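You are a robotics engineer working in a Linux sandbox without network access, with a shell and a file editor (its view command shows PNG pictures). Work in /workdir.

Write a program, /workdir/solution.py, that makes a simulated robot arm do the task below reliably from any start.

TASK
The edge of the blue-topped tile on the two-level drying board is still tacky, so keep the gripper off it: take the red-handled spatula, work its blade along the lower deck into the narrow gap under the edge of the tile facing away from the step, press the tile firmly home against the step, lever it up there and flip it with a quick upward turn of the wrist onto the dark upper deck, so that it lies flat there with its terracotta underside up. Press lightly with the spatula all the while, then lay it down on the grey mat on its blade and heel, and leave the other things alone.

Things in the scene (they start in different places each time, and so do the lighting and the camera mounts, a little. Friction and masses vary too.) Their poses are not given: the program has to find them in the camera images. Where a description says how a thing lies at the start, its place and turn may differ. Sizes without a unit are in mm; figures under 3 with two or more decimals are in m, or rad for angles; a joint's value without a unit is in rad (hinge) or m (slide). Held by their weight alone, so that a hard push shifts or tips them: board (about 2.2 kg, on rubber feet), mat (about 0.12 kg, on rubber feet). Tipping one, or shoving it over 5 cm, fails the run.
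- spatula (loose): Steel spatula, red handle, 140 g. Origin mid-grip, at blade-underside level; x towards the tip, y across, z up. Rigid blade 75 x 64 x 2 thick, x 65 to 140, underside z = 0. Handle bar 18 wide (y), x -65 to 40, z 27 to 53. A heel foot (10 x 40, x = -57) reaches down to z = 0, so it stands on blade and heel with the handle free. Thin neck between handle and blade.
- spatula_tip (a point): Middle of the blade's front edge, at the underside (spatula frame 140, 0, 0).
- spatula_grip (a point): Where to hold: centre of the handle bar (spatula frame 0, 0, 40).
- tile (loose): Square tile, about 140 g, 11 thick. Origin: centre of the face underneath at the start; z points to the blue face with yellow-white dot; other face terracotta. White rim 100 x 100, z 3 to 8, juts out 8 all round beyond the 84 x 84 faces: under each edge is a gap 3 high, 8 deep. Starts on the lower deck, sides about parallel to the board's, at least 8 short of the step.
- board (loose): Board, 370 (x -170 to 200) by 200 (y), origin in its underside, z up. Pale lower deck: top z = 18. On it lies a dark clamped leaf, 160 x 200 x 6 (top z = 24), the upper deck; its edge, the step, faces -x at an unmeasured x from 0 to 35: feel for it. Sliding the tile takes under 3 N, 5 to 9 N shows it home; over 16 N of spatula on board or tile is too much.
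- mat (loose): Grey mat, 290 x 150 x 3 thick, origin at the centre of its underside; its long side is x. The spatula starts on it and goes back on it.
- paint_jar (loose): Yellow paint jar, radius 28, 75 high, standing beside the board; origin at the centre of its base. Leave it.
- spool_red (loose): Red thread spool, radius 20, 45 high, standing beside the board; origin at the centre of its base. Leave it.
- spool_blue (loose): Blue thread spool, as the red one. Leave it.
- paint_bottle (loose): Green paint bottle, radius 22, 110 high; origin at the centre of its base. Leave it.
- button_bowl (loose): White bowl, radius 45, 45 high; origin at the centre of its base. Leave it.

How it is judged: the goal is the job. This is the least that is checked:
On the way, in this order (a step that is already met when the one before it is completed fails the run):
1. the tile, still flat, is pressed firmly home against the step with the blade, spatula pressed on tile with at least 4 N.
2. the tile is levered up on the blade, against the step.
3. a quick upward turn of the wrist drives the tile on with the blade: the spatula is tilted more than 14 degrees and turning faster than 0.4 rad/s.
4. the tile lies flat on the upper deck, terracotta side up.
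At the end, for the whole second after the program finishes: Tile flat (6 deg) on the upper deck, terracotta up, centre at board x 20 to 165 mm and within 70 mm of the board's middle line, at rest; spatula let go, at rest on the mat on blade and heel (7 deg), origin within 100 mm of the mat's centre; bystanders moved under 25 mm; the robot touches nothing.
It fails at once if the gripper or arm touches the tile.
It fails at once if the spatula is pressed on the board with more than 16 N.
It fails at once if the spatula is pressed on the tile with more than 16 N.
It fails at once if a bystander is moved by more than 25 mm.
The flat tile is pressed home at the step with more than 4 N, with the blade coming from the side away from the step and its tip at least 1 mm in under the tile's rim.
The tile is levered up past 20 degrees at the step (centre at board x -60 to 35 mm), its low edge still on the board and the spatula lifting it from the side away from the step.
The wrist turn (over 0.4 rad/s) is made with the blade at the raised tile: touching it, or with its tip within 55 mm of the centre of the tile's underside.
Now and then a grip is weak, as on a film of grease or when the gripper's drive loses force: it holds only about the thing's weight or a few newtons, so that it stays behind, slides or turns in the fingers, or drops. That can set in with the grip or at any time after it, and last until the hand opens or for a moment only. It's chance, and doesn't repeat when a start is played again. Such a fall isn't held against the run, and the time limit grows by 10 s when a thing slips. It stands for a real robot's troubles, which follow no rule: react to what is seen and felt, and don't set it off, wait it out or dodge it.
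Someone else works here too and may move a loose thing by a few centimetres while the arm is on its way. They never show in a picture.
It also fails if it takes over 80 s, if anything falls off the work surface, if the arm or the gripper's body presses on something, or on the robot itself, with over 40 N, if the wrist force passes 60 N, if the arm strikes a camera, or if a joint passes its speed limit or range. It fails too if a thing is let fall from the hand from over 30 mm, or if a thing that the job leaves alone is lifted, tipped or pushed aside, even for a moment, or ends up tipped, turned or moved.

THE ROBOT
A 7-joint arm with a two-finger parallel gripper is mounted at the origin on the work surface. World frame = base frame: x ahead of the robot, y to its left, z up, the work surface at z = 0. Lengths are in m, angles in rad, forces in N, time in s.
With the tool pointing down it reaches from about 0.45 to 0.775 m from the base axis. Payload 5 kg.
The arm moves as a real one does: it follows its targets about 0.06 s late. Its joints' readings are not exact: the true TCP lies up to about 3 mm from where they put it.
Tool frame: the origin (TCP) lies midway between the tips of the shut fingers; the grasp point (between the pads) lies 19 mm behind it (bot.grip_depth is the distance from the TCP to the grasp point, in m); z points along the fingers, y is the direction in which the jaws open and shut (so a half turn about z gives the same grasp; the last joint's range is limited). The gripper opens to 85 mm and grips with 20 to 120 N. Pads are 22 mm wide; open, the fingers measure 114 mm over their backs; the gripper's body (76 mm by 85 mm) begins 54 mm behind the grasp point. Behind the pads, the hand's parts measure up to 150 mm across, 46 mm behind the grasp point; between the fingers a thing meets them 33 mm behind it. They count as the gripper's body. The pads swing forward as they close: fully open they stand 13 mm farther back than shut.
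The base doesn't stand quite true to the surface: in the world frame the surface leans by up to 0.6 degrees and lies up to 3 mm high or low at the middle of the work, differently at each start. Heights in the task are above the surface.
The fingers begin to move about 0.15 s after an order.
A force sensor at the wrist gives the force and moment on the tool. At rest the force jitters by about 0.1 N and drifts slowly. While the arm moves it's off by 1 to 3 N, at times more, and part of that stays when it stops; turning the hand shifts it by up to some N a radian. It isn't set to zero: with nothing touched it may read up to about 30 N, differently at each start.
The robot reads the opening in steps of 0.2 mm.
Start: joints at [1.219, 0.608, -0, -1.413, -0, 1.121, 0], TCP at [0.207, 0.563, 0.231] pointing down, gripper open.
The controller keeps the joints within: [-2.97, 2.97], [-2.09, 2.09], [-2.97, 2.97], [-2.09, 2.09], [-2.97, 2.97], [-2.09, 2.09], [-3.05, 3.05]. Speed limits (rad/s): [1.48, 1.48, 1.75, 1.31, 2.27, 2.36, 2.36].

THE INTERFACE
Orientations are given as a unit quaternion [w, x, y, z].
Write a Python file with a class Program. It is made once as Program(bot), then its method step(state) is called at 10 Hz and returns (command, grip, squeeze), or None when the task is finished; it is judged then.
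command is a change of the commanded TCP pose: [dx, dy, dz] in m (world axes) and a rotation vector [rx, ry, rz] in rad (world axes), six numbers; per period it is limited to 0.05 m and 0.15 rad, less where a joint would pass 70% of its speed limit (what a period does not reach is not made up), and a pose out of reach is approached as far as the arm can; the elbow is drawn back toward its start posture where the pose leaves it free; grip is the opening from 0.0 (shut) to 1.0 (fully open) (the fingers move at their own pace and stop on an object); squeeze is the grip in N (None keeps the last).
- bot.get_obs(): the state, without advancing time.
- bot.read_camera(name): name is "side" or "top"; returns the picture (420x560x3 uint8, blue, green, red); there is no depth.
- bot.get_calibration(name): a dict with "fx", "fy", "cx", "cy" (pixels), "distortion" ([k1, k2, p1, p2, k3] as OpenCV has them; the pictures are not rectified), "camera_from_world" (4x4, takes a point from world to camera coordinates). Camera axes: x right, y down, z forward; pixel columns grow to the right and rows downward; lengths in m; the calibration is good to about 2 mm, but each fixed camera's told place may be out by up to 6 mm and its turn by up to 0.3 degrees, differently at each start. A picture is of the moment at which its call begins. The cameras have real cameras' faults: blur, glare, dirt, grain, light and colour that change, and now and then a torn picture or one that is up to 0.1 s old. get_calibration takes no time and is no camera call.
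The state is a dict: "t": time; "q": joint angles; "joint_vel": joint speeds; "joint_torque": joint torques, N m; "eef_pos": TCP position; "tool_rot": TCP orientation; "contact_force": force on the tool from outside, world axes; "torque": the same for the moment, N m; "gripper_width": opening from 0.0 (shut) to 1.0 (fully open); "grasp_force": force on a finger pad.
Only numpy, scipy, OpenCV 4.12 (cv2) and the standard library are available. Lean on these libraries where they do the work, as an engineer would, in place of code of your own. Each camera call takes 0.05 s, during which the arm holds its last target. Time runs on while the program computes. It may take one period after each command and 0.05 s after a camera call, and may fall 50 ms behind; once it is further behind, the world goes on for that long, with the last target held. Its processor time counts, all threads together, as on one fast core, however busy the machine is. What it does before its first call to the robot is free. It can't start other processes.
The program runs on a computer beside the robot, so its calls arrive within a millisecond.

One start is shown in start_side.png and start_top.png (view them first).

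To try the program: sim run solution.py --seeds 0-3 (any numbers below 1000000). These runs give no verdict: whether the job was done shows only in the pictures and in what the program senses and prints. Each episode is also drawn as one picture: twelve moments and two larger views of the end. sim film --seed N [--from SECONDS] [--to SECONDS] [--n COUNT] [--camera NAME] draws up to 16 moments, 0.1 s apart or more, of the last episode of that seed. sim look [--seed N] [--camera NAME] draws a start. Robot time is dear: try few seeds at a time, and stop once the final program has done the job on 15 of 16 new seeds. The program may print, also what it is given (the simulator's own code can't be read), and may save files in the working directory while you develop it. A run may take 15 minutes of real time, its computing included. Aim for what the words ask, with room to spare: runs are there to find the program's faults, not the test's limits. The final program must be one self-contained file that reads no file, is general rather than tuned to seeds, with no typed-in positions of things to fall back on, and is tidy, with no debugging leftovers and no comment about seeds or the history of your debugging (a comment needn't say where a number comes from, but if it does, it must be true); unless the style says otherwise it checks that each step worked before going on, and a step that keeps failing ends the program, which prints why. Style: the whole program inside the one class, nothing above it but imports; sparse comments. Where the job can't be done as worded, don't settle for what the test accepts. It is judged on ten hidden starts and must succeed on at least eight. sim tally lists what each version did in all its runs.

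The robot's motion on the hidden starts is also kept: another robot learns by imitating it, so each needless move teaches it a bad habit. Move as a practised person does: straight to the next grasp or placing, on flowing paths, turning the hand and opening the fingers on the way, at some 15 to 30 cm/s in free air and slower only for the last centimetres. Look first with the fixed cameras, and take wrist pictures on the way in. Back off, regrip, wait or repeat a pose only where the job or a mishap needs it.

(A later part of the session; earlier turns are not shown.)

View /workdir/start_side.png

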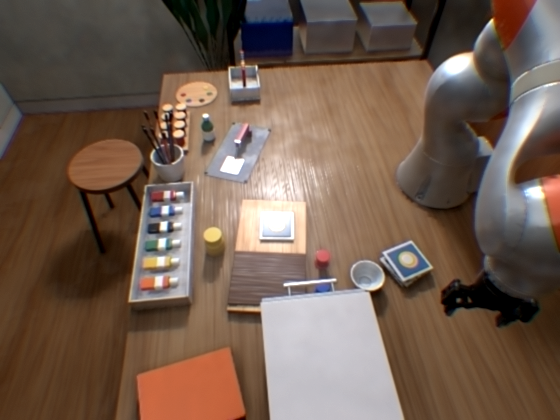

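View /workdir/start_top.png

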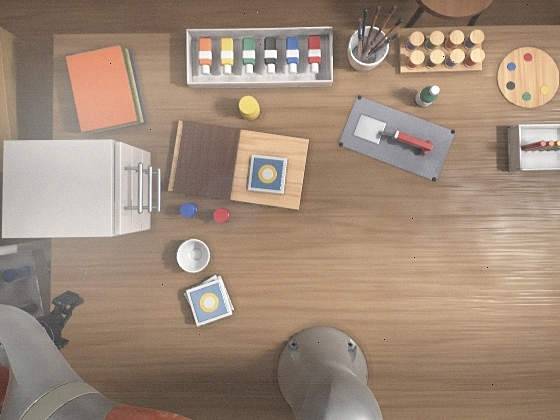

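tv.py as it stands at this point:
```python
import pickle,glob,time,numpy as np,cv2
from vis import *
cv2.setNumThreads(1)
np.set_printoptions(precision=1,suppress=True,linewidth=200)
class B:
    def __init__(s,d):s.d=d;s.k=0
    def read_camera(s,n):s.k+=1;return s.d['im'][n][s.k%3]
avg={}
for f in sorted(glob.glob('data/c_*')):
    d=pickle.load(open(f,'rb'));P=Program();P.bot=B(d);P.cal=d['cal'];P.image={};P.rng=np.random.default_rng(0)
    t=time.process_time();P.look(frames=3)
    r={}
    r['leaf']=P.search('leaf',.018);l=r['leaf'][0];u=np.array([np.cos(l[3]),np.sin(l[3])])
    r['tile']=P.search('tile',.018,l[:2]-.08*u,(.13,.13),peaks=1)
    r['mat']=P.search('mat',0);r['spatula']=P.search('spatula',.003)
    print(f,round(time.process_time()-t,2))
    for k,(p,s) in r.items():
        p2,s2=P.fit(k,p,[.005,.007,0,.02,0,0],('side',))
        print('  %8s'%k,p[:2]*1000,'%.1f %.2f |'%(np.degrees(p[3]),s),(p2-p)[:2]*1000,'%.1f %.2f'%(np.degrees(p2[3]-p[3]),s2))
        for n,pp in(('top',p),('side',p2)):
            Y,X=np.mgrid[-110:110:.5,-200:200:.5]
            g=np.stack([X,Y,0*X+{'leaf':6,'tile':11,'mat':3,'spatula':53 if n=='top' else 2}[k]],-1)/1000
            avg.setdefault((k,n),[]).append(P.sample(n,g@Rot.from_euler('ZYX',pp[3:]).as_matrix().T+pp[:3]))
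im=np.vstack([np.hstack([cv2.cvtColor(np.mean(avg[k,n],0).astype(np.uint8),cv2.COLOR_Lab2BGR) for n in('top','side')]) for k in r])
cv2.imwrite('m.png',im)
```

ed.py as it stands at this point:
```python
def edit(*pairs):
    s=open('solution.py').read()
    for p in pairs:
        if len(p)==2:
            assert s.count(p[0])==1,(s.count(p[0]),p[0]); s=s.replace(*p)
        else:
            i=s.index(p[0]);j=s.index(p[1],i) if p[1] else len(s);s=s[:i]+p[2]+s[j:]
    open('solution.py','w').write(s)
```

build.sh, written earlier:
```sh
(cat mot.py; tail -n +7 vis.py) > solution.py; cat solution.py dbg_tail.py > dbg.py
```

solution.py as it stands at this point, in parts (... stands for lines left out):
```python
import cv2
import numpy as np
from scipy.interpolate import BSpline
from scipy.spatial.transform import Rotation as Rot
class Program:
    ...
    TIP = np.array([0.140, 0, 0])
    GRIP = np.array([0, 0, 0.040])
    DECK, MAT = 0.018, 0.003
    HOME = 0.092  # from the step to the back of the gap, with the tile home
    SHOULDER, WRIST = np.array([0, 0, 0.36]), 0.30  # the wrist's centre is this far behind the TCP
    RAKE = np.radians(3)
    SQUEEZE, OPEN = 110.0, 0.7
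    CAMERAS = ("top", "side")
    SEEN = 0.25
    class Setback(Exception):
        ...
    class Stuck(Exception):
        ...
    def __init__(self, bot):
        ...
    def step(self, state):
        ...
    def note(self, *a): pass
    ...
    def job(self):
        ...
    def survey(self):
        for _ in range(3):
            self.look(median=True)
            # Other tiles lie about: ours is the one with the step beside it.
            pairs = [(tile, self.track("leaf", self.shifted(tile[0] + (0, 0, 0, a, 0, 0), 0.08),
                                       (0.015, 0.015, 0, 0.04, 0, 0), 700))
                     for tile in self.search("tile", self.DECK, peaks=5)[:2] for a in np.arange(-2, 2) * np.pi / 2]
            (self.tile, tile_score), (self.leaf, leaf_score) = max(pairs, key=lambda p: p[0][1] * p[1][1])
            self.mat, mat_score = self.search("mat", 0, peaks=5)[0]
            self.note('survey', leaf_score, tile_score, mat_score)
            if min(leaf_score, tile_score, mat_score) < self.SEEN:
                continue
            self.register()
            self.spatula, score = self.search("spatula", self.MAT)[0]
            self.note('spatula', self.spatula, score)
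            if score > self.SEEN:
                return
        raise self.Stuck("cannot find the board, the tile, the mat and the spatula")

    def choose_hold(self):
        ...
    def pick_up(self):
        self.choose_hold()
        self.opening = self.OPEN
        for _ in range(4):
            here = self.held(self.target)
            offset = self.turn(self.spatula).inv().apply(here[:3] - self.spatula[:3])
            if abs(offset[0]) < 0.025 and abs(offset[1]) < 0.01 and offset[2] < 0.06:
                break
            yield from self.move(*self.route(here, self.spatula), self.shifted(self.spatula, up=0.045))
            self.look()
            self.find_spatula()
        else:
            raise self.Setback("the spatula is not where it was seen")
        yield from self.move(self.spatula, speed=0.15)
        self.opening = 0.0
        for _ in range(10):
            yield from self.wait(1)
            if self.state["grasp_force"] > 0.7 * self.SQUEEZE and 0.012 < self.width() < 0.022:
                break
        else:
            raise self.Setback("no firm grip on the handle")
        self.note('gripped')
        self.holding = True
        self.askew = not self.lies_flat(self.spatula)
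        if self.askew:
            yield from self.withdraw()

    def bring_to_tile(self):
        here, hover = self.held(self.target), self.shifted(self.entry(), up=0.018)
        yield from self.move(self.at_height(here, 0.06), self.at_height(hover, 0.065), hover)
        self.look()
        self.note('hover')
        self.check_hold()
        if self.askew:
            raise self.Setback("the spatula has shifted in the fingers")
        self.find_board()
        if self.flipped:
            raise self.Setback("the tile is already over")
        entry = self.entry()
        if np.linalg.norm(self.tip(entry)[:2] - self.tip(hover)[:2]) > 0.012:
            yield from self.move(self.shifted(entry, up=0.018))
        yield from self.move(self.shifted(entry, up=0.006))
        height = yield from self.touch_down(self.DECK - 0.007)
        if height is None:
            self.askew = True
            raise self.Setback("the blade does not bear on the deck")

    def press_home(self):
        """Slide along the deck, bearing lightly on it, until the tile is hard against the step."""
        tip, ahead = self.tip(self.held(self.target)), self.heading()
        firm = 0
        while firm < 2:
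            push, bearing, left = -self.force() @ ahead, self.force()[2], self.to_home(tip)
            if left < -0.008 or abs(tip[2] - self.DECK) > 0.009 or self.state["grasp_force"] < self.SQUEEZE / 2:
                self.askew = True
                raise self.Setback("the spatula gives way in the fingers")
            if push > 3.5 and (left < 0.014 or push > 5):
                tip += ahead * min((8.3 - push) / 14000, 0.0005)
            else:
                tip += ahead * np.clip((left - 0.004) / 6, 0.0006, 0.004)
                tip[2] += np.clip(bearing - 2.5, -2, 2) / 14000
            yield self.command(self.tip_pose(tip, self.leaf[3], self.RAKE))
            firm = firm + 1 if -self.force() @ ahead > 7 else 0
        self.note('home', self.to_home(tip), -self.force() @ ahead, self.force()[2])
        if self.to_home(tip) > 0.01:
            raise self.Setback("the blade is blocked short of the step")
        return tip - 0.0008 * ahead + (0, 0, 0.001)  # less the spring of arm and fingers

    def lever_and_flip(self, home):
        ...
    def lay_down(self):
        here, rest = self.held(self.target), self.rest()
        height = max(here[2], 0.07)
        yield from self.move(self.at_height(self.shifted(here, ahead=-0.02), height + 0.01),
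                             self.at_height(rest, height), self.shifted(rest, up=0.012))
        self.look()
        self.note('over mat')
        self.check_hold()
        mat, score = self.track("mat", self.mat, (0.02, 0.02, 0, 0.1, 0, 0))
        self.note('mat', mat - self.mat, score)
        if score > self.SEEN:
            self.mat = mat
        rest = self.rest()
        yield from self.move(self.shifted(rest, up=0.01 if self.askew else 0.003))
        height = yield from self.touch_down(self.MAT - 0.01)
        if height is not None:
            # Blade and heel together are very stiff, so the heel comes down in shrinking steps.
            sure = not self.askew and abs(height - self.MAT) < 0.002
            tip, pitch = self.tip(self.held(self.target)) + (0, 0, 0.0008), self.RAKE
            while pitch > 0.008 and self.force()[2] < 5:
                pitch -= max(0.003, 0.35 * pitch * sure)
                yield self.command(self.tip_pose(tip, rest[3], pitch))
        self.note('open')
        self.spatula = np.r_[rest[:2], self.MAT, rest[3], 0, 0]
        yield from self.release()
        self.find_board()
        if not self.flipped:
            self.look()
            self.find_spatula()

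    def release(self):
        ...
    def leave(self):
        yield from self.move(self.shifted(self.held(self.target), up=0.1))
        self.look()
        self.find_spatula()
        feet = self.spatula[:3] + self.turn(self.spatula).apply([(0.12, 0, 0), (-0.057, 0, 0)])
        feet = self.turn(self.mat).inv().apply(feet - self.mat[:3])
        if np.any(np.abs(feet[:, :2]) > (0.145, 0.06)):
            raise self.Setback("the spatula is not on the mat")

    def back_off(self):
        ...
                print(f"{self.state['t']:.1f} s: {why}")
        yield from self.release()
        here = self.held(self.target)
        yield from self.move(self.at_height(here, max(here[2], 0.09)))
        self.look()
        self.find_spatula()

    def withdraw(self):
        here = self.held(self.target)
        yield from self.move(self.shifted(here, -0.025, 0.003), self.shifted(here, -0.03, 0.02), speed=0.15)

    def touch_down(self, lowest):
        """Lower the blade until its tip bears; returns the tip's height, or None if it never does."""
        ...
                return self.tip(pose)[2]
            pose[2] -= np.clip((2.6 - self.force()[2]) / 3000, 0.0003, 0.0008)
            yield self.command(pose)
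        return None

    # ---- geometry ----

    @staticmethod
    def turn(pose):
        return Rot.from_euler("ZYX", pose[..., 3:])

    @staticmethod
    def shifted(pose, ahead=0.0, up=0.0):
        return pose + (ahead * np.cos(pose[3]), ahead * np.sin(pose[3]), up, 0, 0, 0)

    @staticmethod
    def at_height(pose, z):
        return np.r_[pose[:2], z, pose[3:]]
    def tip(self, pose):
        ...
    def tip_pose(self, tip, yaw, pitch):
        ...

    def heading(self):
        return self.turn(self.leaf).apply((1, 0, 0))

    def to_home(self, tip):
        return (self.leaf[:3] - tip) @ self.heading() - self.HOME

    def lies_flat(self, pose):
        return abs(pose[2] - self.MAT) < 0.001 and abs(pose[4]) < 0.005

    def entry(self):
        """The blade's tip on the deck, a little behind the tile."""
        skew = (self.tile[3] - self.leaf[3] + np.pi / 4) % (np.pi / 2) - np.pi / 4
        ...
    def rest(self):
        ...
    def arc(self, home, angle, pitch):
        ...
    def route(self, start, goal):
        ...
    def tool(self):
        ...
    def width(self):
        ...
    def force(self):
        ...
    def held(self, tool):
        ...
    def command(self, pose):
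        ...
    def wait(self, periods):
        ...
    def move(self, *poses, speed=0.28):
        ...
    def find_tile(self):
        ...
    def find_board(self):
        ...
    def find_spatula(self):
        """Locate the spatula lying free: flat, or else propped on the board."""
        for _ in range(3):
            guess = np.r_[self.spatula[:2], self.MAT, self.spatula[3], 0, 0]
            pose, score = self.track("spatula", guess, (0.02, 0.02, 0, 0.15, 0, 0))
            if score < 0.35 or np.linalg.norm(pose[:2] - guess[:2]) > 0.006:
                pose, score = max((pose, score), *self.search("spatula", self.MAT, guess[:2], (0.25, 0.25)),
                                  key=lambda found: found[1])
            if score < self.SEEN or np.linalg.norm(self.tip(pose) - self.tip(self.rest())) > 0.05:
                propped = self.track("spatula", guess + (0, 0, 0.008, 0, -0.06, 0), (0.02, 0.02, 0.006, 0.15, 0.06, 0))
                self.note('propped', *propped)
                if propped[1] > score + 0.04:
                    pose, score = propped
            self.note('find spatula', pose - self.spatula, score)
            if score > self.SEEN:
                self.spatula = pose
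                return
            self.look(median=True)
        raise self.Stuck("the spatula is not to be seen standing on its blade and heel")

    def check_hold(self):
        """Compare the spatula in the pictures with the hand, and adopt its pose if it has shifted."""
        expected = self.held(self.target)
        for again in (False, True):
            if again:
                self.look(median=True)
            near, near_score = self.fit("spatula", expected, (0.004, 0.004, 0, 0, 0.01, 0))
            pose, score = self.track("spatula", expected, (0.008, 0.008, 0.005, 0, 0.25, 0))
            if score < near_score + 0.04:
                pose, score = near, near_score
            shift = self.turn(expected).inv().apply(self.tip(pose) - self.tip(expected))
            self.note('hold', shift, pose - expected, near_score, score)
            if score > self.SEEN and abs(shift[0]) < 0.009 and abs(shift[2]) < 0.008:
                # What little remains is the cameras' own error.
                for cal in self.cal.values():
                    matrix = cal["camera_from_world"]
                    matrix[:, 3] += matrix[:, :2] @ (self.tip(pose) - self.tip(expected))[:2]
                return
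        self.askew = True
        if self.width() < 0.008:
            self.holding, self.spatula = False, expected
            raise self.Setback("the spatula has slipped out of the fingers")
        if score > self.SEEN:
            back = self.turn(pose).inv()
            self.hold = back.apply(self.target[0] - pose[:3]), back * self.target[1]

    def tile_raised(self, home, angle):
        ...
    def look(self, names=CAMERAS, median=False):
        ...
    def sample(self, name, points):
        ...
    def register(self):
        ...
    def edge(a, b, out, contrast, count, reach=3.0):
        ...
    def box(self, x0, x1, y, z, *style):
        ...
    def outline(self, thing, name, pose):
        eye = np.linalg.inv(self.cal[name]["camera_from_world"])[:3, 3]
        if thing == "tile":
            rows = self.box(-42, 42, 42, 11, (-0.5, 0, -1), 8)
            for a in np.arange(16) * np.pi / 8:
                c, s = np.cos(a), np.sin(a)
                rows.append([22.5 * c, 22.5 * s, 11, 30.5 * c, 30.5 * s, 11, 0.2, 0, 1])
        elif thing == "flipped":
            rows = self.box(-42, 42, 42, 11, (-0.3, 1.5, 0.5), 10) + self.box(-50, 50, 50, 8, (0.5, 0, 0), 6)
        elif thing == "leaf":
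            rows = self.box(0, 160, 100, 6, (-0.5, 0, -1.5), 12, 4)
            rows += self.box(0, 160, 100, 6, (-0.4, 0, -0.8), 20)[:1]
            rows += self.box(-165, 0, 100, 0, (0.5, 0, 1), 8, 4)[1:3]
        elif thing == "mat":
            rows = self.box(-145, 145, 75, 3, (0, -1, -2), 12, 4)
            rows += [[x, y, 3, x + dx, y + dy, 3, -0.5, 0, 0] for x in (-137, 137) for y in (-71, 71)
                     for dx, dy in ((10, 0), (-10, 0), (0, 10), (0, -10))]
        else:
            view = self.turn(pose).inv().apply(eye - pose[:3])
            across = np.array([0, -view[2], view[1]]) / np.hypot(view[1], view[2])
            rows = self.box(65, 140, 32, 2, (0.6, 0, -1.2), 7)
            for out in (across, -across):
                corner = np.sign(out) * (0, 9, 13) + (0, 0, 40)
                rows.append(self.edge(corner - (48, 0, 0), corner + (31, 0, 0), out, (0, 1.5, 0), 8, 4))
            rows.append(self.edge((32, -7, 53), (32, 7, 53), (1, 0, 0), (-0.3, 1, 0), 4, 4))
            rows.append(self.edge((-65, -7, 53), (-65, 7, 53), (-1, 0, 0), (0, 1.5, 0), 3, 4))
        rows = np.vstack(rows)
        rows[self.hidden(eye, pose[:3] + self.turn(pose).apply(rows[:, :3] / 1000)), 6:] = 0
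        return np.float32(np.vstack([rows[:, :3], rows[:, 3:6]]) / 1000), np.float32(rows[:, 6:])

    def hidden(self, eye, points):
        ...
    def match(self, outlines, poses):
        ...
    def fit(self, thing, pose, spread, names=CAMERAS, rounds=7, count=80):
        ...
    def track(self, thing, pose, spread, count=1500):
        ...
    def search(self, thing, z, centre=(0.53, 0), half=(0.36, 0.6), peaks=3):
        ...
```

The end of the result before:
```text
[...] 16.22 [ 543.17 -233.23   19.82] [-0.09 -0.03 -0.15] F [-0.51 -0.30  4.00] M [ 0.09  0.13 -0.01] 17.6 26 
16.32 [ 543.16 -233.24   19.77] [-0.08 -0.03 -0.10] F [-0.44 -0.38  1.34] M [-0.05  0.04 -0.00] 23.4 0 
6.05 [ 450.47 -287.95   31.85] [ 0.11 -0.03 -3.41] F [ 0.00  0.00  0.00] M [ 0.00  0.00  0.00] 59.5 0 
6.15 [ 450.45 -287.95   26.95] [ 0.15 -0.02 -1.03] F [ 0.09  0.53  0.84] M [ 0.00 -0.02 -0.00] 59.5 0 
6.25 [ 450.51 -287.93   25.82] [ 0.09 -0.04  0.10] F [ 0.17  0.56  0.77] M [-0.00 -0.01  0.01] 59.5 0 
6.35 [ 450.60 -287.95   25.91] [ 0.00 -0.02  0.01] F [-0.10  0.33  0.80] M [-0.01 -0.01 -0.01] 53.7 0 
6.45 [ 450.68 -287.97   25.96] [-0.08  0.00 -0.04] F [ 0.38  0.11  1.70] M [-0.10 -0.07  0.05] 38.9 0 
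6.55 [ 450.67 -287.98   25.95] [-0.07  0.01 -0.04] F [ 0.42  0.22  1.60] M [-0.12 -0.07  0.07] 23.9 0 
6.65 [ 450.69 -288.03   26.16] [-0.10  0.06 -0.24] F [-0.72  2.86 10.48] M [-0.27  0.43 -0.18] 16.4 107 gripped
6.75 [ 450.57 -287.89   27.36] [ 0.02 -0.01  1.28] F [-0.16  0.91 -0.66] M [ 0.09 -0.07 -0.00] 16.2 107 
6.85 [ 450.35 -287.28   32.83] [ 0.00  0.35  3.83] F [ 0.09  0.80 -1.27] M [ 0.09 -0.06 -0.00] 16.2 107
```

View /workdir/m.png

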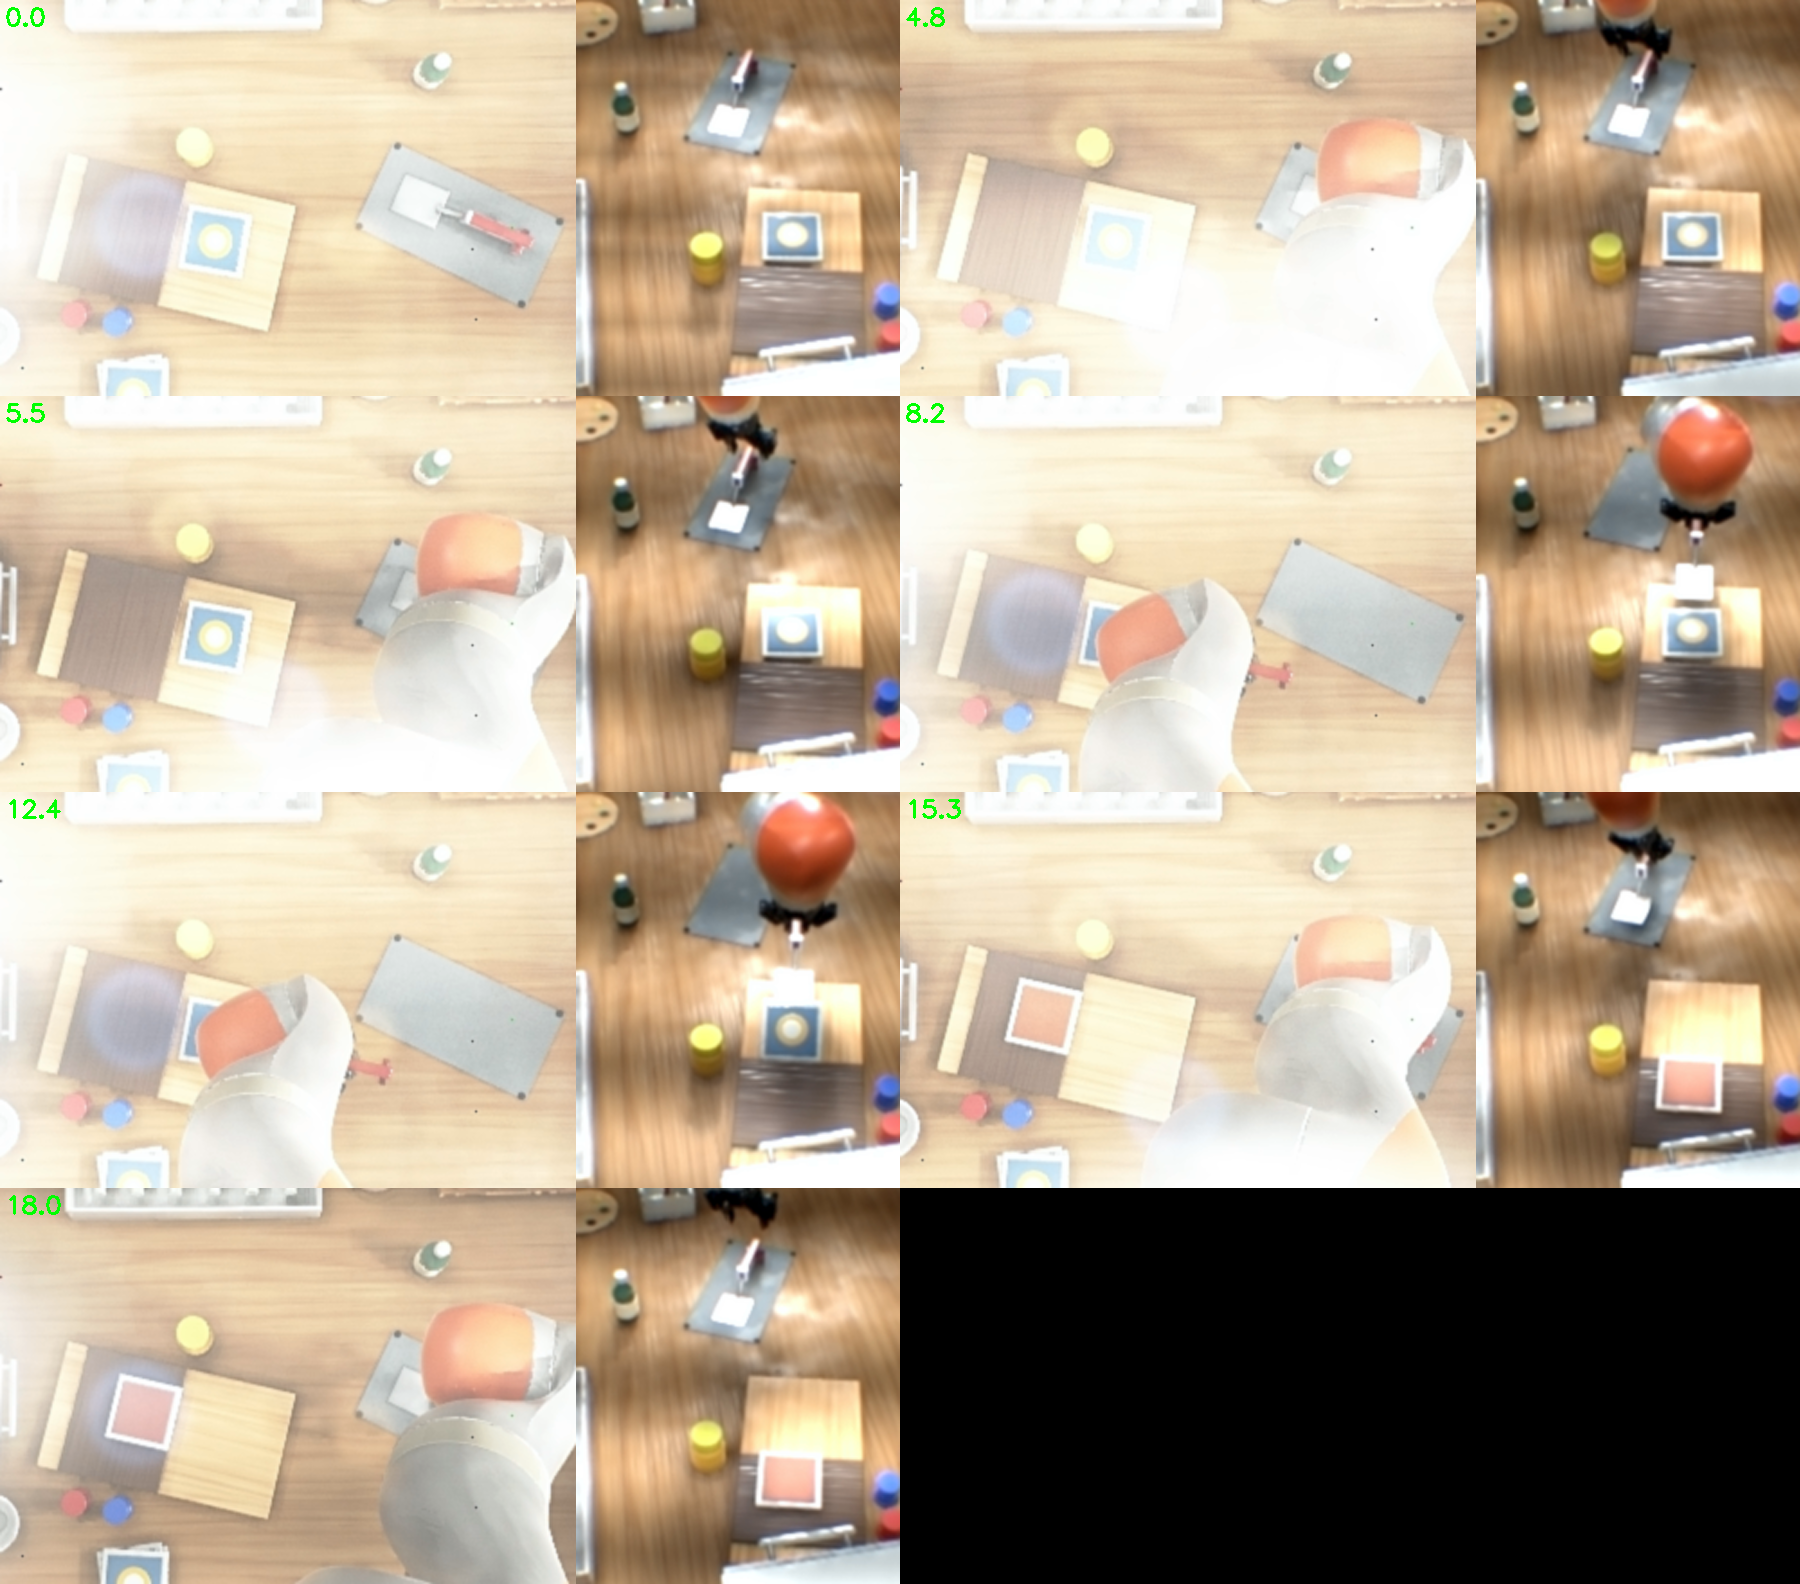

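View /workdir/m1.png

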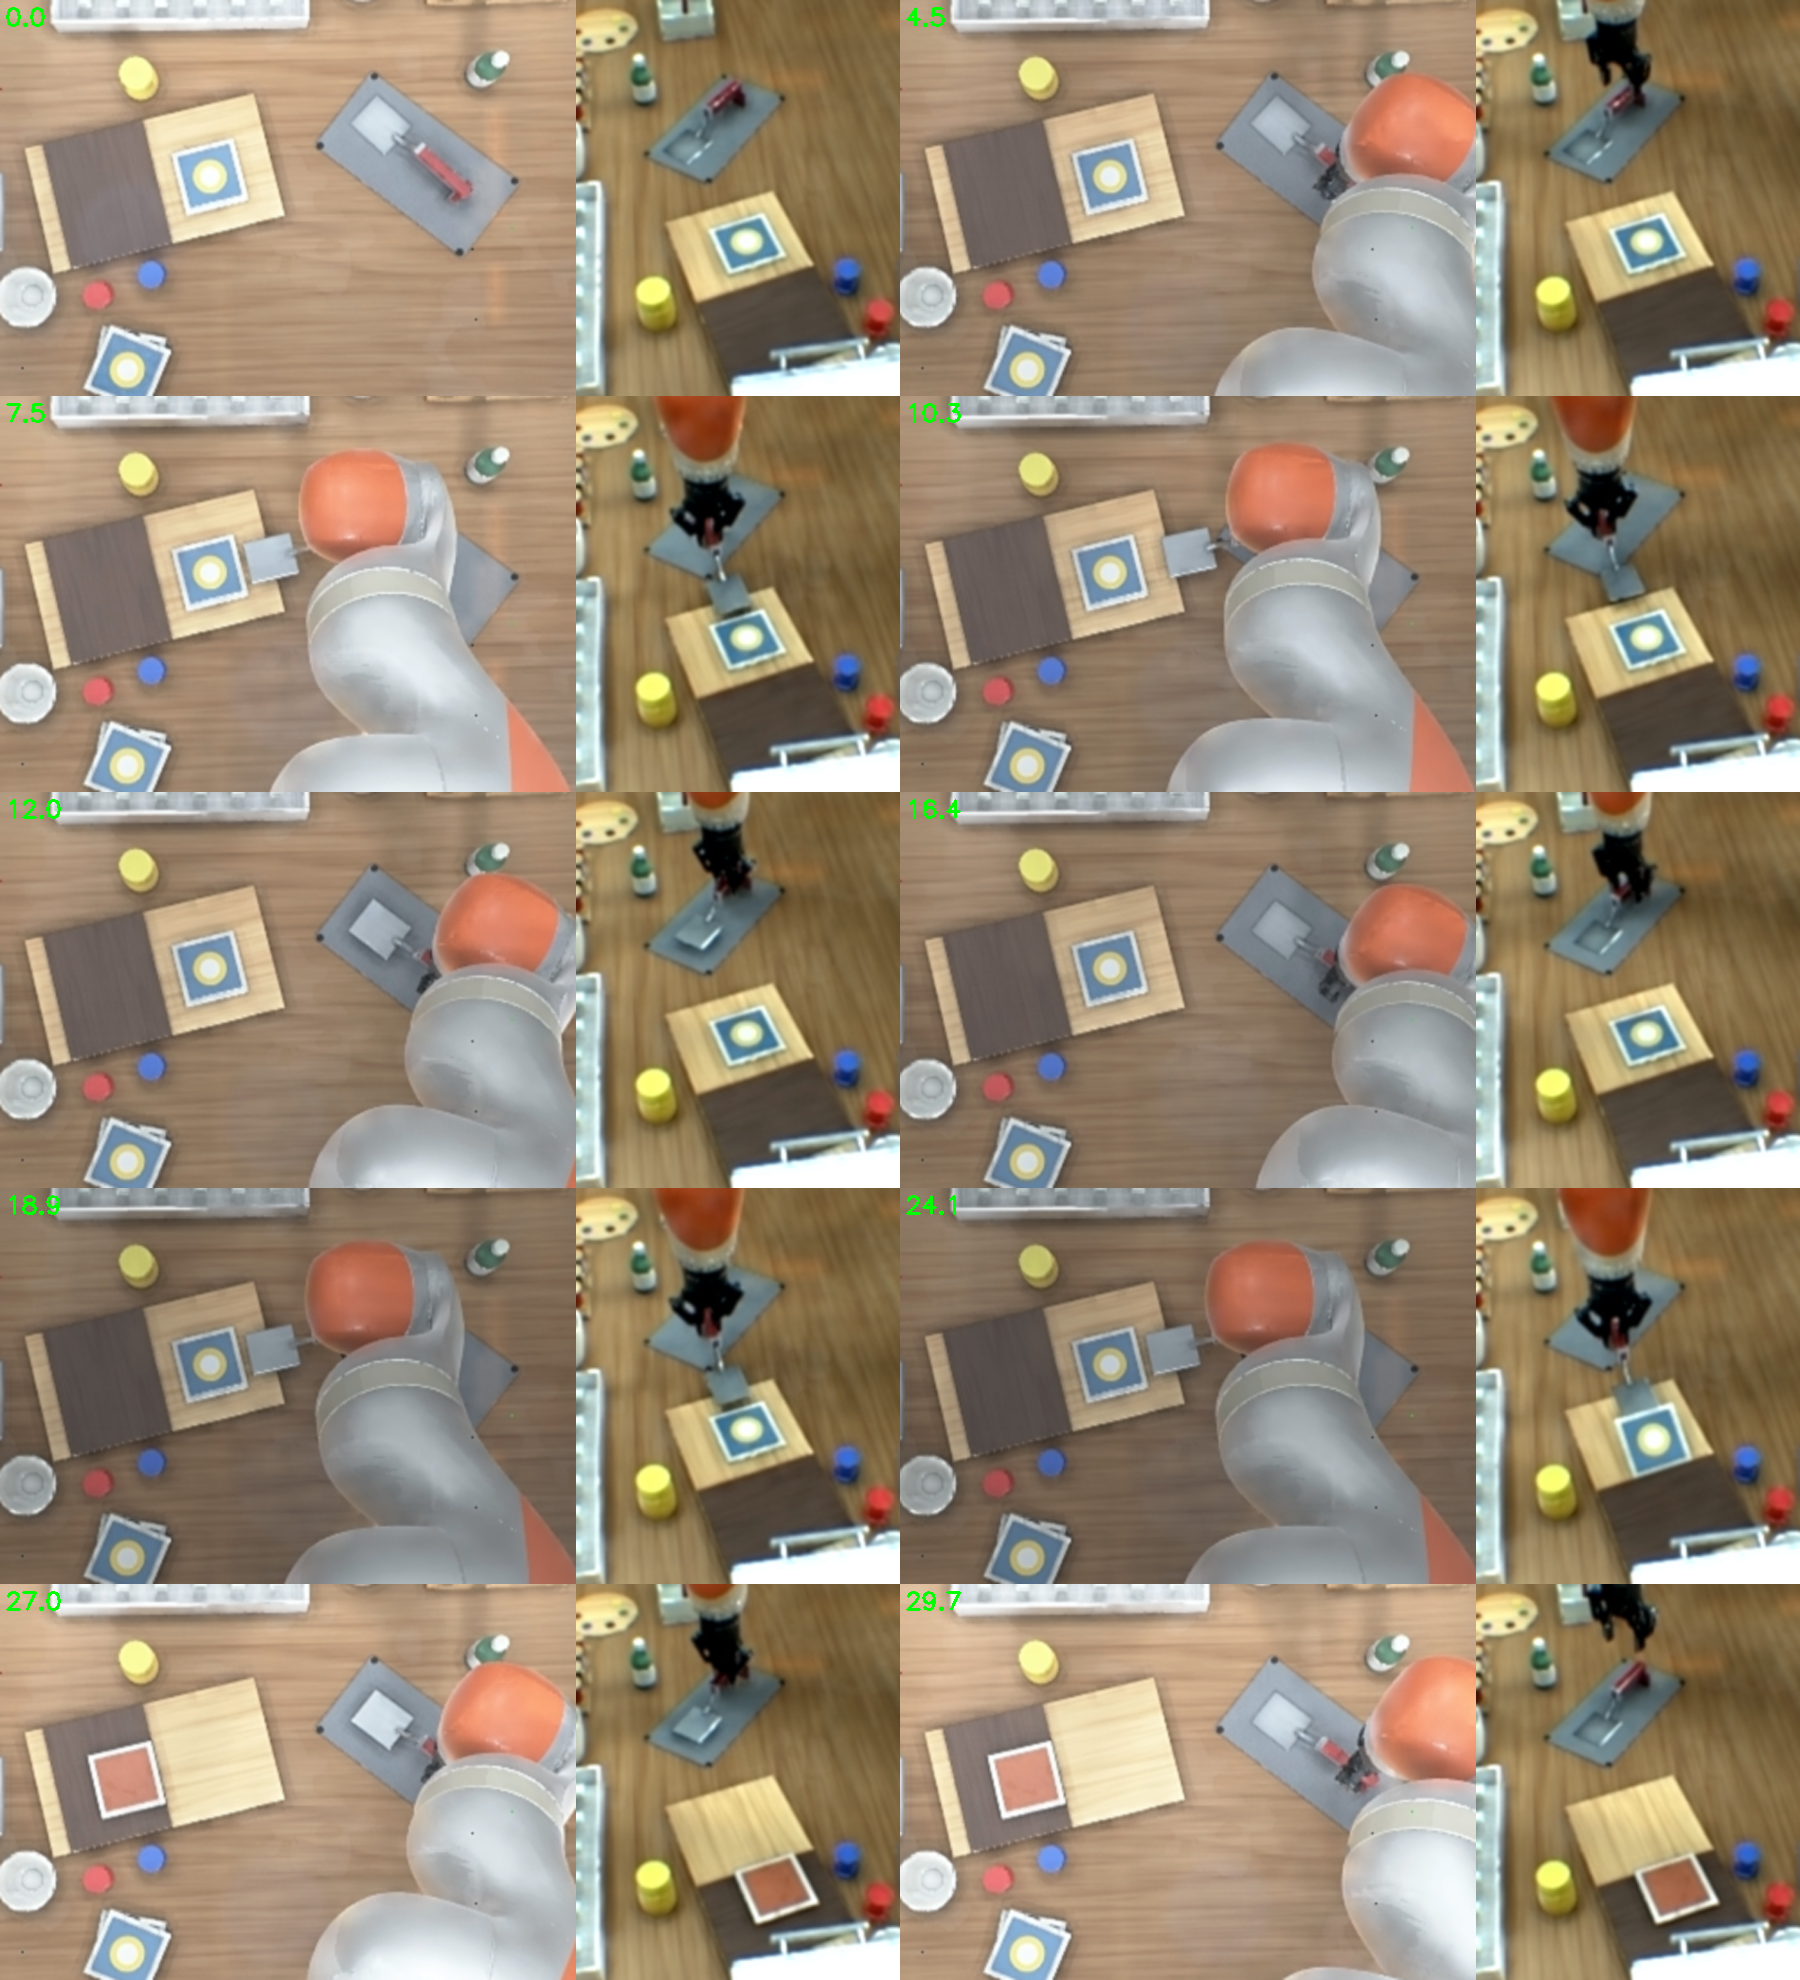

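```bash
cd /workdir; cat > tv.py <<'E'
import pickle,glob,sys,numpy as np,cv2
np.set_printoptions(precision=1,suppress=True,linewidth=200)
src=open('solution.py').read()
class B:
    def __init__(s,d):s.d=d;s.k=0
    def read_camera(s,n):s.k+=1;return s.d['im'][n][s.k%3]
    def get_calibration(s,n):return s.d['cal'][n]
o='self.box(65, 140, 32, 2, (0.6, 0, -1.2), 7)'
V={'base':[],
 'r6':[(o,'self.box(65, 140, 32, 2, (0.6, 0, -1.2), 7, 3.5 if name=="top" else 6)')],
 'r8':[(o,'self.box(65, 140, 32, 2, (0.6, 0, -1.2), 7, 4 if name=="top" else 8)')],
 'r6lo':[(o,'self.box(65, 140, 32, 2, (0.6 if name=="top" else .3, 0, -1.2), 9, 3.5 if name=="top" else 6)')],
 'r48':[(o,'self.box(65, 140, 32, 2, (0.6, 0, -1.2), 5, 3 if name=="top" else 4.5)+self.box(65, 140, 32, 2, (0.6, 0, -1.2), 4, 5 if name=="top" else 8)')],
 'r6h':[(o,'self.box(65, 140, 32, 2, (0.6, 0, -1.2), 8, 3.5 if name=="top" else 6)'),('(0, 1.5, 0), 8, 4)','(0, 1.5, 0), 8, 4 if name=="top" else 6.5)')],
}
for k,v in V.items():
    s=src
    for a,b in v: assert a in s; s=s.replace(a,b)
    g={};exec(s,g);E=[]
    for f in sorted(glob.glob('data/c_*')):
        d=pickle.load(open(f,'rb'));P=g['Program'](B(d));P.state=d['st'];P.survey()
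        ref=P.fit('spatula',P.spatula,(.002,.002,0,.02,0,0),('top',))[0]
        P.hidden=lambda eye,p:np.full(len(p),eye[2]>1.1)
        p,sc=P.track('spatula',P.spatula,(.02,.02,0,.15,0,0))
        E.append([*P.turn(ref).inv().apply(p[:3]-ref[:3])[:2]*1e3,np.degrees(p[3]-ref[3]),sc*100])
    print(k);print(np.array(E).T)
E
python3 tv.py
```

```text
base
[[ 0.9  0.5  2.2 -0.8  1.5 -2.3  2.4  1.8  2.7 40.8 21.7  0.8]
 [-2.3  0.7 -0.6  0.3  0.5 -1.5 14.   0.8  0.3  0.4  1.1 -1.4]
 [ 0.2  0.3  1.7  0.1 -0.7  0.3 -7.4 -0.7 -0.9  1.4  3.2  0.1]
 [42.6 63.2 57.2 56.8 59.6 45.1 34.4 65.8 61.6 34.1 32.2 59.6]]
r6
[[  0.7  -0.9   3.6  -0.3   1.2   0.3   2.8   0.8   1.9 -16.5  21.5  -0.3]
 [ -0.   -0.1   1.2  11.5  -0.8  -0.5  14.    1.    0.2 -11.7   1.9  -1. ]
 [ -0.9   0.3   1.3  -5.6  -0.4  -0.3  -6.9  -1.1  -0.6  -9.6   4.    0.1]
 [ 51.2  66.8  61.3  62.7  64.5  55.2  44.2  69.2  66.8  35.5  38.1  63.8]]
r8
[[ -0.   -1.3   4.8  -0.9   1.3  -1.2   3.   -0.1   0.8 -22.4  21.7  -1.1]
 [ -0.4  -0.8   1.6  10.9   0.4  -1.1  14.   -0.1   0.4 -13.2   1.   -1.2]
 [ -0.3   0.3   1.1  -4.9  -0.9  -0.2  -7.   -1.1  -0.8 -10.7   6.    0.5]
 [ 52.9  67.6  61.5  64.1  65.3  58.4  47.3  69.9  67.9  37.1  40.5  64.8]]
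r6lo
[[  0.4   0.3   3.7   1.    1.2  -0.8   2.5   2.2   2.6   5.8  19.9   0.8]
 [ -0.1   0.8   0.7  12.1   0.2  -1.4  13.1   1.2   0.3   7.2  -1.9  -1.1]
 [ -0.9   0.4   1.2  -6.1  -0.6   0.4  -7.4  -0.9  -0.7  -1.  -10.3   0.2]
 [ 38.5  64.2  52.5  56.4  55.1  40.1  32.6  66.2  59.3  32.8  34.3  58.6]]
r48
[[  0.5   0.2   4.4   0.8   1.3   0.6   3.3   1.4   2.    5.7  23.    0.2]
 [ -1.5   0.4   1.9  11.6  -0.   -0.6  14.4   0.4   0.3   8.1  -2.6  -0.4]
 [ -0.4   0.4   0.5  -5.6  -0.4   0.   -7.8  -0.6  -0.6  -3.4 -10.3  -0.1]
 [ 51.1  69.4  62.7  64.7  64.8  56.3  45.3  71.5  68.3  36.1  37.7  66.3]]
r6h
[[  0.3  -0.1   4.2  -0.1   1.7  -0.2   3.2   1.3   1.6   7.6  20.2  -0.3]
 [  0.9   3.4   0.6   8.4   0.6   2.3  15.3   1.1   0.7   6.7  -0.8   0.5]
 [ -1.4  -0.9   0.7  -4.5  -0.8  -1.8  -8.1  -1.   -0.6  -1.1 -11.4  -0.8]
 [ 55.   71.3  64.7  67.2  67.8  59.5  45.9  73.4  70.4  39.3  40.6  68.1]]
```

```bash
cd /workdir; python3 - <<'E'
from ed import edit
edit(
('self.box(65, 140, 32, 2, (0.6, 0, -1.2), 7)','self.box(65, 140, 32, 2, (0.6, 0, -1.2), 7, 3.2 if name == "top" else 5)'),
('''            if score > self.SEEN:
                return
        raise self.Stuck("cannot find''','''            if score > self.SEEN:
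                self.learnt = {name: self.learn(name) for name in self.CAMERAS}
                return
        raise self.Stuck("cannot find'''),
('''    @staticmethod
    def edge(''','''    def learn(self, name):
        """The strongest edges of the spatula on the mat, as this camera sees them in this light."""
        blade = np.mgrid[58:148:3, -39:40:3, 2:3].reshape(3, -1).T
        handle = np.mgrid[-55:46:3, -18:19:3, 45:46].reshape(3, -1).T
        rows = []
        for points, count in ((blade, 18), (handle, 12)):
            for out, share in (((4, 0, 0), 1), ((0, 4, 0), 2)):
                pairs = np.stack([points - out, points + out])
                world = self.spatula[:3] + pairs / 1000 @ self.turn(self.spatula).as_matrix().T
                contrast = np.subtract(*self.sample(name, world)) * (0.6, 1.3, 1)
                size = np.linalg.norm(contrast, axis=1, keepdims=True) + 1e-6
                rows.append(np.hstack([*pairs, contrast / size])[np.argsort(-size[:, 0])[:2 * count * share:2]])
        return rows

    @staticmethod
    def edge('''),
('''        elif thing == "mat":''','''        elif thing == "spatula on mat":
            rows = self.learnt[name]
        elif thing == "mat":'''),
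('''            pose, score = self.track("spatula", guess, (0.02''','''            self.note('find spatula''','''            pose, score = self.track("spatula on mat", guess, (0.02, 0.02, 0, 0.15, 0, 0))
            self.note('familiar', pose - guess, score)
            if score < 0.45 or not self.on_mat(pose):
                pose, score = max(self.track("spatula", guess, (0.02, 0.02, 0, 0.15, 0, 0)),
                                  self.search("spatula", self.MAT, guess[:2], (0.25, 0.25))[0],
                                  key=lambda found: found[1])
                if score < self.SEEN or not self.on_mat(pose):
                    pose, score = max((self.track("spatula", start + (0, 0, 0.006, 0, -0.06, 0),
                                                  (0.015, 0.015, 0.005, 0.08, 0.06, 0), 3000)
                                       for start in (guess, pose)), key=lambda found: found[1])
'''),
('''        feet = self.spatula[:3]''','''            raise self.Setback("the spatula is not on''','''        if not self.on_mat(self.spatula):
'''),
('''    def lies_flat''','''    def entry''','''    def on_mat(self, pose):
        feet = pose[:3] + self.turn(pose).apply([(0.11, 0, 0), (-0.057, 0, 0)])
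        return np.all(np.abs(self.turn(self.mat).inv().apply(feet - self.mat[:3])) < (0.145, 0.07, 0.009))

'''),
('not self.lies_flat(self.spatula)','self.tip(self.spatula)[2] > self.MAT + 0.006'),
('if score < near_score + 0.04:','if score < near_score + 0.08:'),
('''                for cal in self.cal.values():
''','''                pose = self.fit("spatula", np.r_[pose[:2], expected[2:]], (0.002, 0.002, 0, 0, 0, 0))[0]
                for cal in self.cal.values():
'''),
('(self.tip(pose) - self.tip(expected))[:2]','(pose - expected)[:2]'),
(''' or self.state["grasp_force"] < self.SQUEEZE / 2:''',':'),
('''            if left < -0.008''','''            self.check_grip()
            if left < -0.008'''),
('''        self.note('hover')
''','''        self.note('hover')
        self.check_grip()
'''),
('''    def withdraw(self):''','''    def check_grip(self):
        if self.state["grasp_force"] < self.SQUEEZE / 2:
            self.askew = True
            raise self.Setback("the grip has gone weak")

    def withdraw(self):'''),
('''            while pitch > 0.008 and self.force()[2] < 5:''','''            while pitch > 0.008:'''),
('''rest[3], pitch))
''','''rest[3], pitch))
                if self.force()[2] > 3:
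                    break
'''),
('max(here[2], 0.07)','max(here[2], 0.05)'),
('self.at_height(here, 0.06), self.at_height(hover, 0.065)','self.at_height(here, 0.055), self.at_height(hover, 0.058)'),
)
E
cat > mkdrop.sh <<'E'
# harness: let go of the spatula N periods into the named step, once
cat dbg.py > drop.py; cat >> drop.py <<F
_B2=Program
class Program(_B2):
    count=None
    def $1(s,*a):
        if s.count is None:s.count=0
        return (yield from super().$1(*a))
    def step(s,st):
        if s.count is not None:
            s.count+=1
            if s.count>=$2+5 and s.holding and s.count<999: st=dict(st,gripper_width=0.0)
        r=super().step(st)
        if r and s.count is not None and $2<=s.count<999:
            if s.holding: return r[0],.4,r[2]
            s.count=1000
        return r
F
E
sh build.sh; sh mkdrop.sh bring_to_tile 8; sim run drop.py --seeds 2; sh mkdrop.sh lever_and_flip 3; sim run drop.py --seeds 4
```

```text
seed 2: ran (34.79 s, 0.74 s of it while the program computed)
  peaks (forces smoothed over 0.04 s; joint_speed as a share of its limit): {'wrist_N': 11.28, 'joint_speed': 0.59}
  printed:
    0.0 survey 0.5885864893595377 0.5453802744547526 0.5822880268096924
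    0.0 gaps [-0.0058 -0.0119  0.    ] [-0.003  -0.0098  0.    ]
    0.0 spatula [ 0.5077 -0.2082  0.003   1.0303  0.      0.    ] 0.630682627360026
    0.0 lean [0.424 0.424 0.424 0.424 0.424 0.424 0.424]
    4.5 familiar [-0.0006  0.0004 -0.     -0.0107  0.      0.    ] 0.8482708779110271
    4.5 find spatula [-0.0006  0.0004 -0.     -0.0107  0.      0.    ] 0.8482708779110271
    5.7 gripped
    6.8 hover
    6.8 s: the grip has gone weak
    7.1 s: the spatula has slipped out of the fingers
    7.9 familiar [ 0.004   0.0043  0.     -0.0872  0.      0.    ] 0.6640769640604655
    7.9 find spatula [ 0.0028  0.0085 -0.0277 -0.0729 -0.1018 -0.0001] 0.6319288422789755
    7.9 lean [0.424 0.424 0.424 0.424 0.424 0.424 0.424]
    8.7 familiar [ 0.0014 -0.0056 -0.     -0.01    0.      0.    ] 0.676415187860626
    8.7 find spatula [-0.0004  0.0003  0.0029 -0.0014  0.0159  0.    ] 0.6656319467644942
    10.1 gripped
    11.7 over mat
    11.7 hold [ 0.0016 -0.0029 -0.0009] [ 0.0033 -0.0005 -0.      0.      0.0068  0.    ] 0.7118823107551125 0.7118823107551125
    11.7 mat [-0.003   0.0002  0.     -0.004   0.      0.    ] 0.6033696141736261
    13.1 touch 0.005030197797090386 [0.3922 1.308  4.6911]
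    13.2 open
    13.5 leaf [-0.0026 -0.0008  0.     -0.008   0.      0.    ] 0.6105706351143974
    13.5 tile [-0.0034 -0.0002 -0.     -0.0013  0.      0.    ] 0.7203733126322428 over [ 0.0422 -0.0325  0.006 ] 0.09583178907632828
    13.5 familiar [-0.0007 -0.0024  0.     -0.005   0.      0.    ] 0.8196283587972626
    13.5 find spatula [-0.0007 -0.0024  0.     -0.005   0.      0.    ] 0.8196283587972626
    13.5 lean [0.424 0.424 0.424 0.424 0.424 0.424 0.424]
    14.5 gripped
    15.7 hover
    15.7 s: the grip has gone weak
    16.4 hold [-0.001  -0.0045  0.0016] [ 0.0042 -0.0019  0.      0.     -0.0117  0.    ] 0.7044150509051422 0.7044150509051422
    17.6 over mat
    17.6 hold [0.0001 0.0036 0.0024] [-0.0028  0.0023  0.     -0.     -0.0173  0.    ] 0.7050607344683479 0.7050607344683479
    17.6 mat [-0.002   0.0006  0.     -0.0032  0.      0.    ] 0.6149910328000091
    20.1 touch -0.003758640041517231 [-0.4948  0.1249  3.398 ]
    20.4 open
    20.7 leaf [-0.0024  0.0009  0.      0.0153  0.      0.    ] 0.6256227947416759
    20.7 tile [-0.0012  0.0012  0.      0.0021  0.      0.    ] 0.7200118700663248 over [0.042  0.0127 0.006 ] 0.10279255360364914
    20.7 familiar [ 0.0011  0.0018  0.     -0.0117  0.      0.    ] 0.8264803886413574
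    20.7 find spatula [ 0.0011  0.0018  0.     -0.0117  0.      0.    ] 0.8264803886413574
    20.7 lean [0.424 0.424 0.424 0.424 0.424 0.424 0.424]
    21.7 gripped
    22.9 hover
    22.9 hold [-0.001  -0.0018  0.0022] [ 0.0016 -0.0013  0.      0.     -0.016   0.    ] 0.7247235774993896 0.7247235774993896
    22.9 leaf [-0.0026  0.0016  0.     -0.0051  0.      0.    ] 0.6157232920328776
    22.9 tile [-0.0021  0.0021 -0.      0.0081  0.      0.    ] 0.7123249371846517 over [0.0425 0.0099 0.006 ] 0.10582569241523743
    24.2 touch 0.01775299037487737 [ 0.1749 -0.2593  2.5913]
    27.2 home 0.0004470298507917442 9.20352019268693 4.995258907827452
    27.9 raised 0.7258890469868978 0.5014952023824056
    28.8 flicked
       arc 10/-2/96.2/-1.4 15/-2/96.2/-1.0 21/-1/96.2/-1.7 27/-0/96.3/-1.4 34/0/96.4/-1.5 42/1/96.5/-0.7 52/3/96.6/-0.3 62/7/96.6/0.7 74/13/96.7/-0.5 87/19/97.5/-1.9 97/23/98.5/-1.4 103/23/99.4/0.1
    30.6 over mat
    30.6 hold [0.001  0.0034 0.0012] [-0.0021  0.0029  0.      0.     -0.0081  0.    ] 0.717614959268009 0.717614959268009
    30.6 mat [-0.      0.      0.      0.0015  0.      0.    ] 0.6112174549322019
    31.7 touch 0.0015477556734875657 [-0.9171 -0.3774  3.7766]
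    32.2 open
    32.5 leaf [ 0.003  -0.0046  0.     -0.007   0.      0.    ] 0.5468561535789853
    32.5 tile [0.1034 0.1063 0.     0.026  0.     0.    ] 0.1184992790222168 over [ 0.0524 -0.011   0.006 ] 0.742691159248352
    33.4 familiar [-0.0001  0.0007  0.     -0.0109  0.      0.    ] 0.8277602868577454
    33.4 find spatula [-0.0001  0.0007  0.     -0.0109  0.      0.    ] 0.8277602868577454
    Done: tile flipped, spatula back on the mat
    /workdir/data/r_3545.pkl
seed 2 drawn, picture: /workdir/pics/film_21_2.png
1 run
seed 4: ran (33.07 s, 0.77 s of it while the program computed)
  peaks (forces smoothed over 0.04 s; joint_speed as a share of its limit): {'wrist_N': 9.64, 'joint_speed': 0.59}
  printed:
    0.0 survey 0.577067874726795 0.6847296555836996 0.5745832324028015
    0.0 gaps [-0.0069  0.0009  0.    ] [-0.0052 -0.0018  0.    ]
    0.0 spatula [ 0.4757 -0.2558  0.003   0.6037  0.      0.    ] 0.6604097403732001
    0.0 lean [0.424 0.424 0.424 0.424 0.424 0.424 0.424]
    4.6 familiar [-0.0002 -0.0002 -0.      0.0014  0.      0.    ] 0.8534689568853998
    4.6 find spatula [-0.0002 -0.0002 -0.      0.0014  0.      0.    ] 0.8534689568853998
    5.8 gripped
    7.2 hover
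    7.2 hold [ 0.001   0.0006 -0.0008] [-0.0004  0.0011  0.      0.      0.0062  0.    ] 0.7497391202556554 0.7497391202556554
    7.2 leaf [ 0.0001 -0.0023  0.      0.0049  0.      0.    ] 0.6117724009922573
    7.2 tile [ 0.0004 -0.0008 -0.      0.001   0.      0.    ] 0.7074526151021322 over [ 0.0427 -0.0103  0.006 ] 0.05305193364620209
    8.6 touch 0.01770354095342926 [-0.405  -0.8376  2.1089]
    11.5 home 0.002419352405556449 8.546911397713506 5.183521117200396
    12.2 raised 0.5593642393747965 0.722570021947225
    12.2 raised 0.597353974978129 0.7252910931905111
       arc 10/-2/96.1/-0.1 15/-2/96.2/1.7 21/-1/96.1/1.6 27/-0/96.3/1.4
    12.2 s: the tile did not rise with the blade
    12.4 s: the spatula has slipped out of the fingers
    13.2 familiar [-0.0136 -0.0268 -0.     -0.096   0.      0.    ] 0.734773451282132
    13.2 find spatula [-0.0031 -0.0019 -0.0484 -0.0139 -0.1201  0.0003] 0.5928044862385038
    13.2 lean [0.424 0.424 0.424 0.424 0.424 0.424 0.424]
    14.0 familiar [-0.0079 -0.0232  0.     -0.0654  0.      0.    ] 0.671672609117296
    14.0 find spatula [ 0.0003 -0.0004  0.0011  0.0008  0.0219  0.    ] 0.6030086170543324
    15.3 gripped
    17.4 over mat
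    17.4 hold [-0.0037  0.001  -0.0042] [-0.0035 -0.0013  0.     -0.      0.0289  0.    ] 0.6820091247558594 0.6820091247558594
    17.4 mat [ 0.0035 -0.0005  0.     -0.0032  0.      0.    ] 0.581737818342916
    18.9 touch 0.004206480600194441 [-0.3357 -0.6867  3.2242]
    19.1 open
    19.4 leaf [ 0.0035  0.0003  0.     -0.0048  0.      0.    ] 0.6193265460786366
    19.4 tile [ 0.0099  0.0365  0.     -0.0622  0.      0.    ] 0.7347095012664795 over [ 0.0427 -0.0109  0.006 ] 0.1697005331516266
    19.4 familiar [-0.0008 -0.0032  0.     -0.0083  0.      0.    ] 0.8121516969468858
    19.4 find spatula [-0.0008 -0.0032  0.     -0.0083  0.      0.    ] 0.8121516969468858
    19.4 lean [0.424 0.424 0.424 0.424 0.424 0.424 0.424]
    20.4 gripped
    21.9 hover
    21.9 hold [-0.0001 -0.0021  0.0013] [ 0.0021 -0.0004  0.      0.     -0.0093  0.    ] 0.7342455504370518 0.7342455504370518
    21.9 leaf [-0.0017  0.0007  0.     -0.0017  0.      0.    ] 0.6278176988874163
    21.9 tile [-0.0021  0.0012  0.     -0.0002  0.      0.    ] 0.7325546741485596 over [ 0.0434 -0.0174  0.006 ] 0.17664729058742523
    23.4 touch 0.01735333785604064 [-0.4653 -0.579   3.1168]
    25.4 home 0.0018851319509796127 8.623654718441767 5.1348817849198385
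    26.1 raised 0.7001498540242513 0.4706465005874634
    27.0 flicked
       arc 10/-2/96.2/-1.2 15/-2/96.2/-0.6 21/-1/96.1/-0.4 27/-0/96.3/0.2 34/0/96.4/-1.7 42/1/96.5/-1.5 52/3/96.6/-0.4 62/7/96.6/-0.3 74/13/96.7/-1.3 87/19/97.5/-2.7 97/23/98.5/-1.0 103/23/99.4/-0.4
    29.0 over mat
    29.0 hold [ 0.0017 -0.0011 -0.0048] [ 0.0021  0.0002  0.     -0.      0.0353  0.    ] 0.6319461277553013 0.6319461277553013
    29.0 mat [-0.0031 -0.0005  0.      0.0001  0.      0.    ] 0.5854496902294373
    30.0 touch 0.0021696138094097787 [-0.3348 -0.4369  2.7313]
    30.5 open
    30.8 leaf [-0.0008  0.0009  0.      0.0037  0.      0.    ] 0.5606295721871513
    30.8 tile [ 0.0384  0.0657 -0.      0.0542  0.      0.    ] 0.11999142169952393 over [ 0.0436 -0.0139  0.006 ] 0.7445120811462402
    31.7 familiar [-0.0019 -0.0018  0.     -0.0062  0.      0.    ] 0.7960776811764564
    31.7 find spatula [-0.0019 -0.0018  0.     -0.0062  0.      0.    ] 0.7960776811764564
    Done: tile flipped, spatula back on the mat
    /workdir/data/r_106391.pkl
seed 4 drawn, picture: /workdir/pics/film_22_4.png
1 run
```

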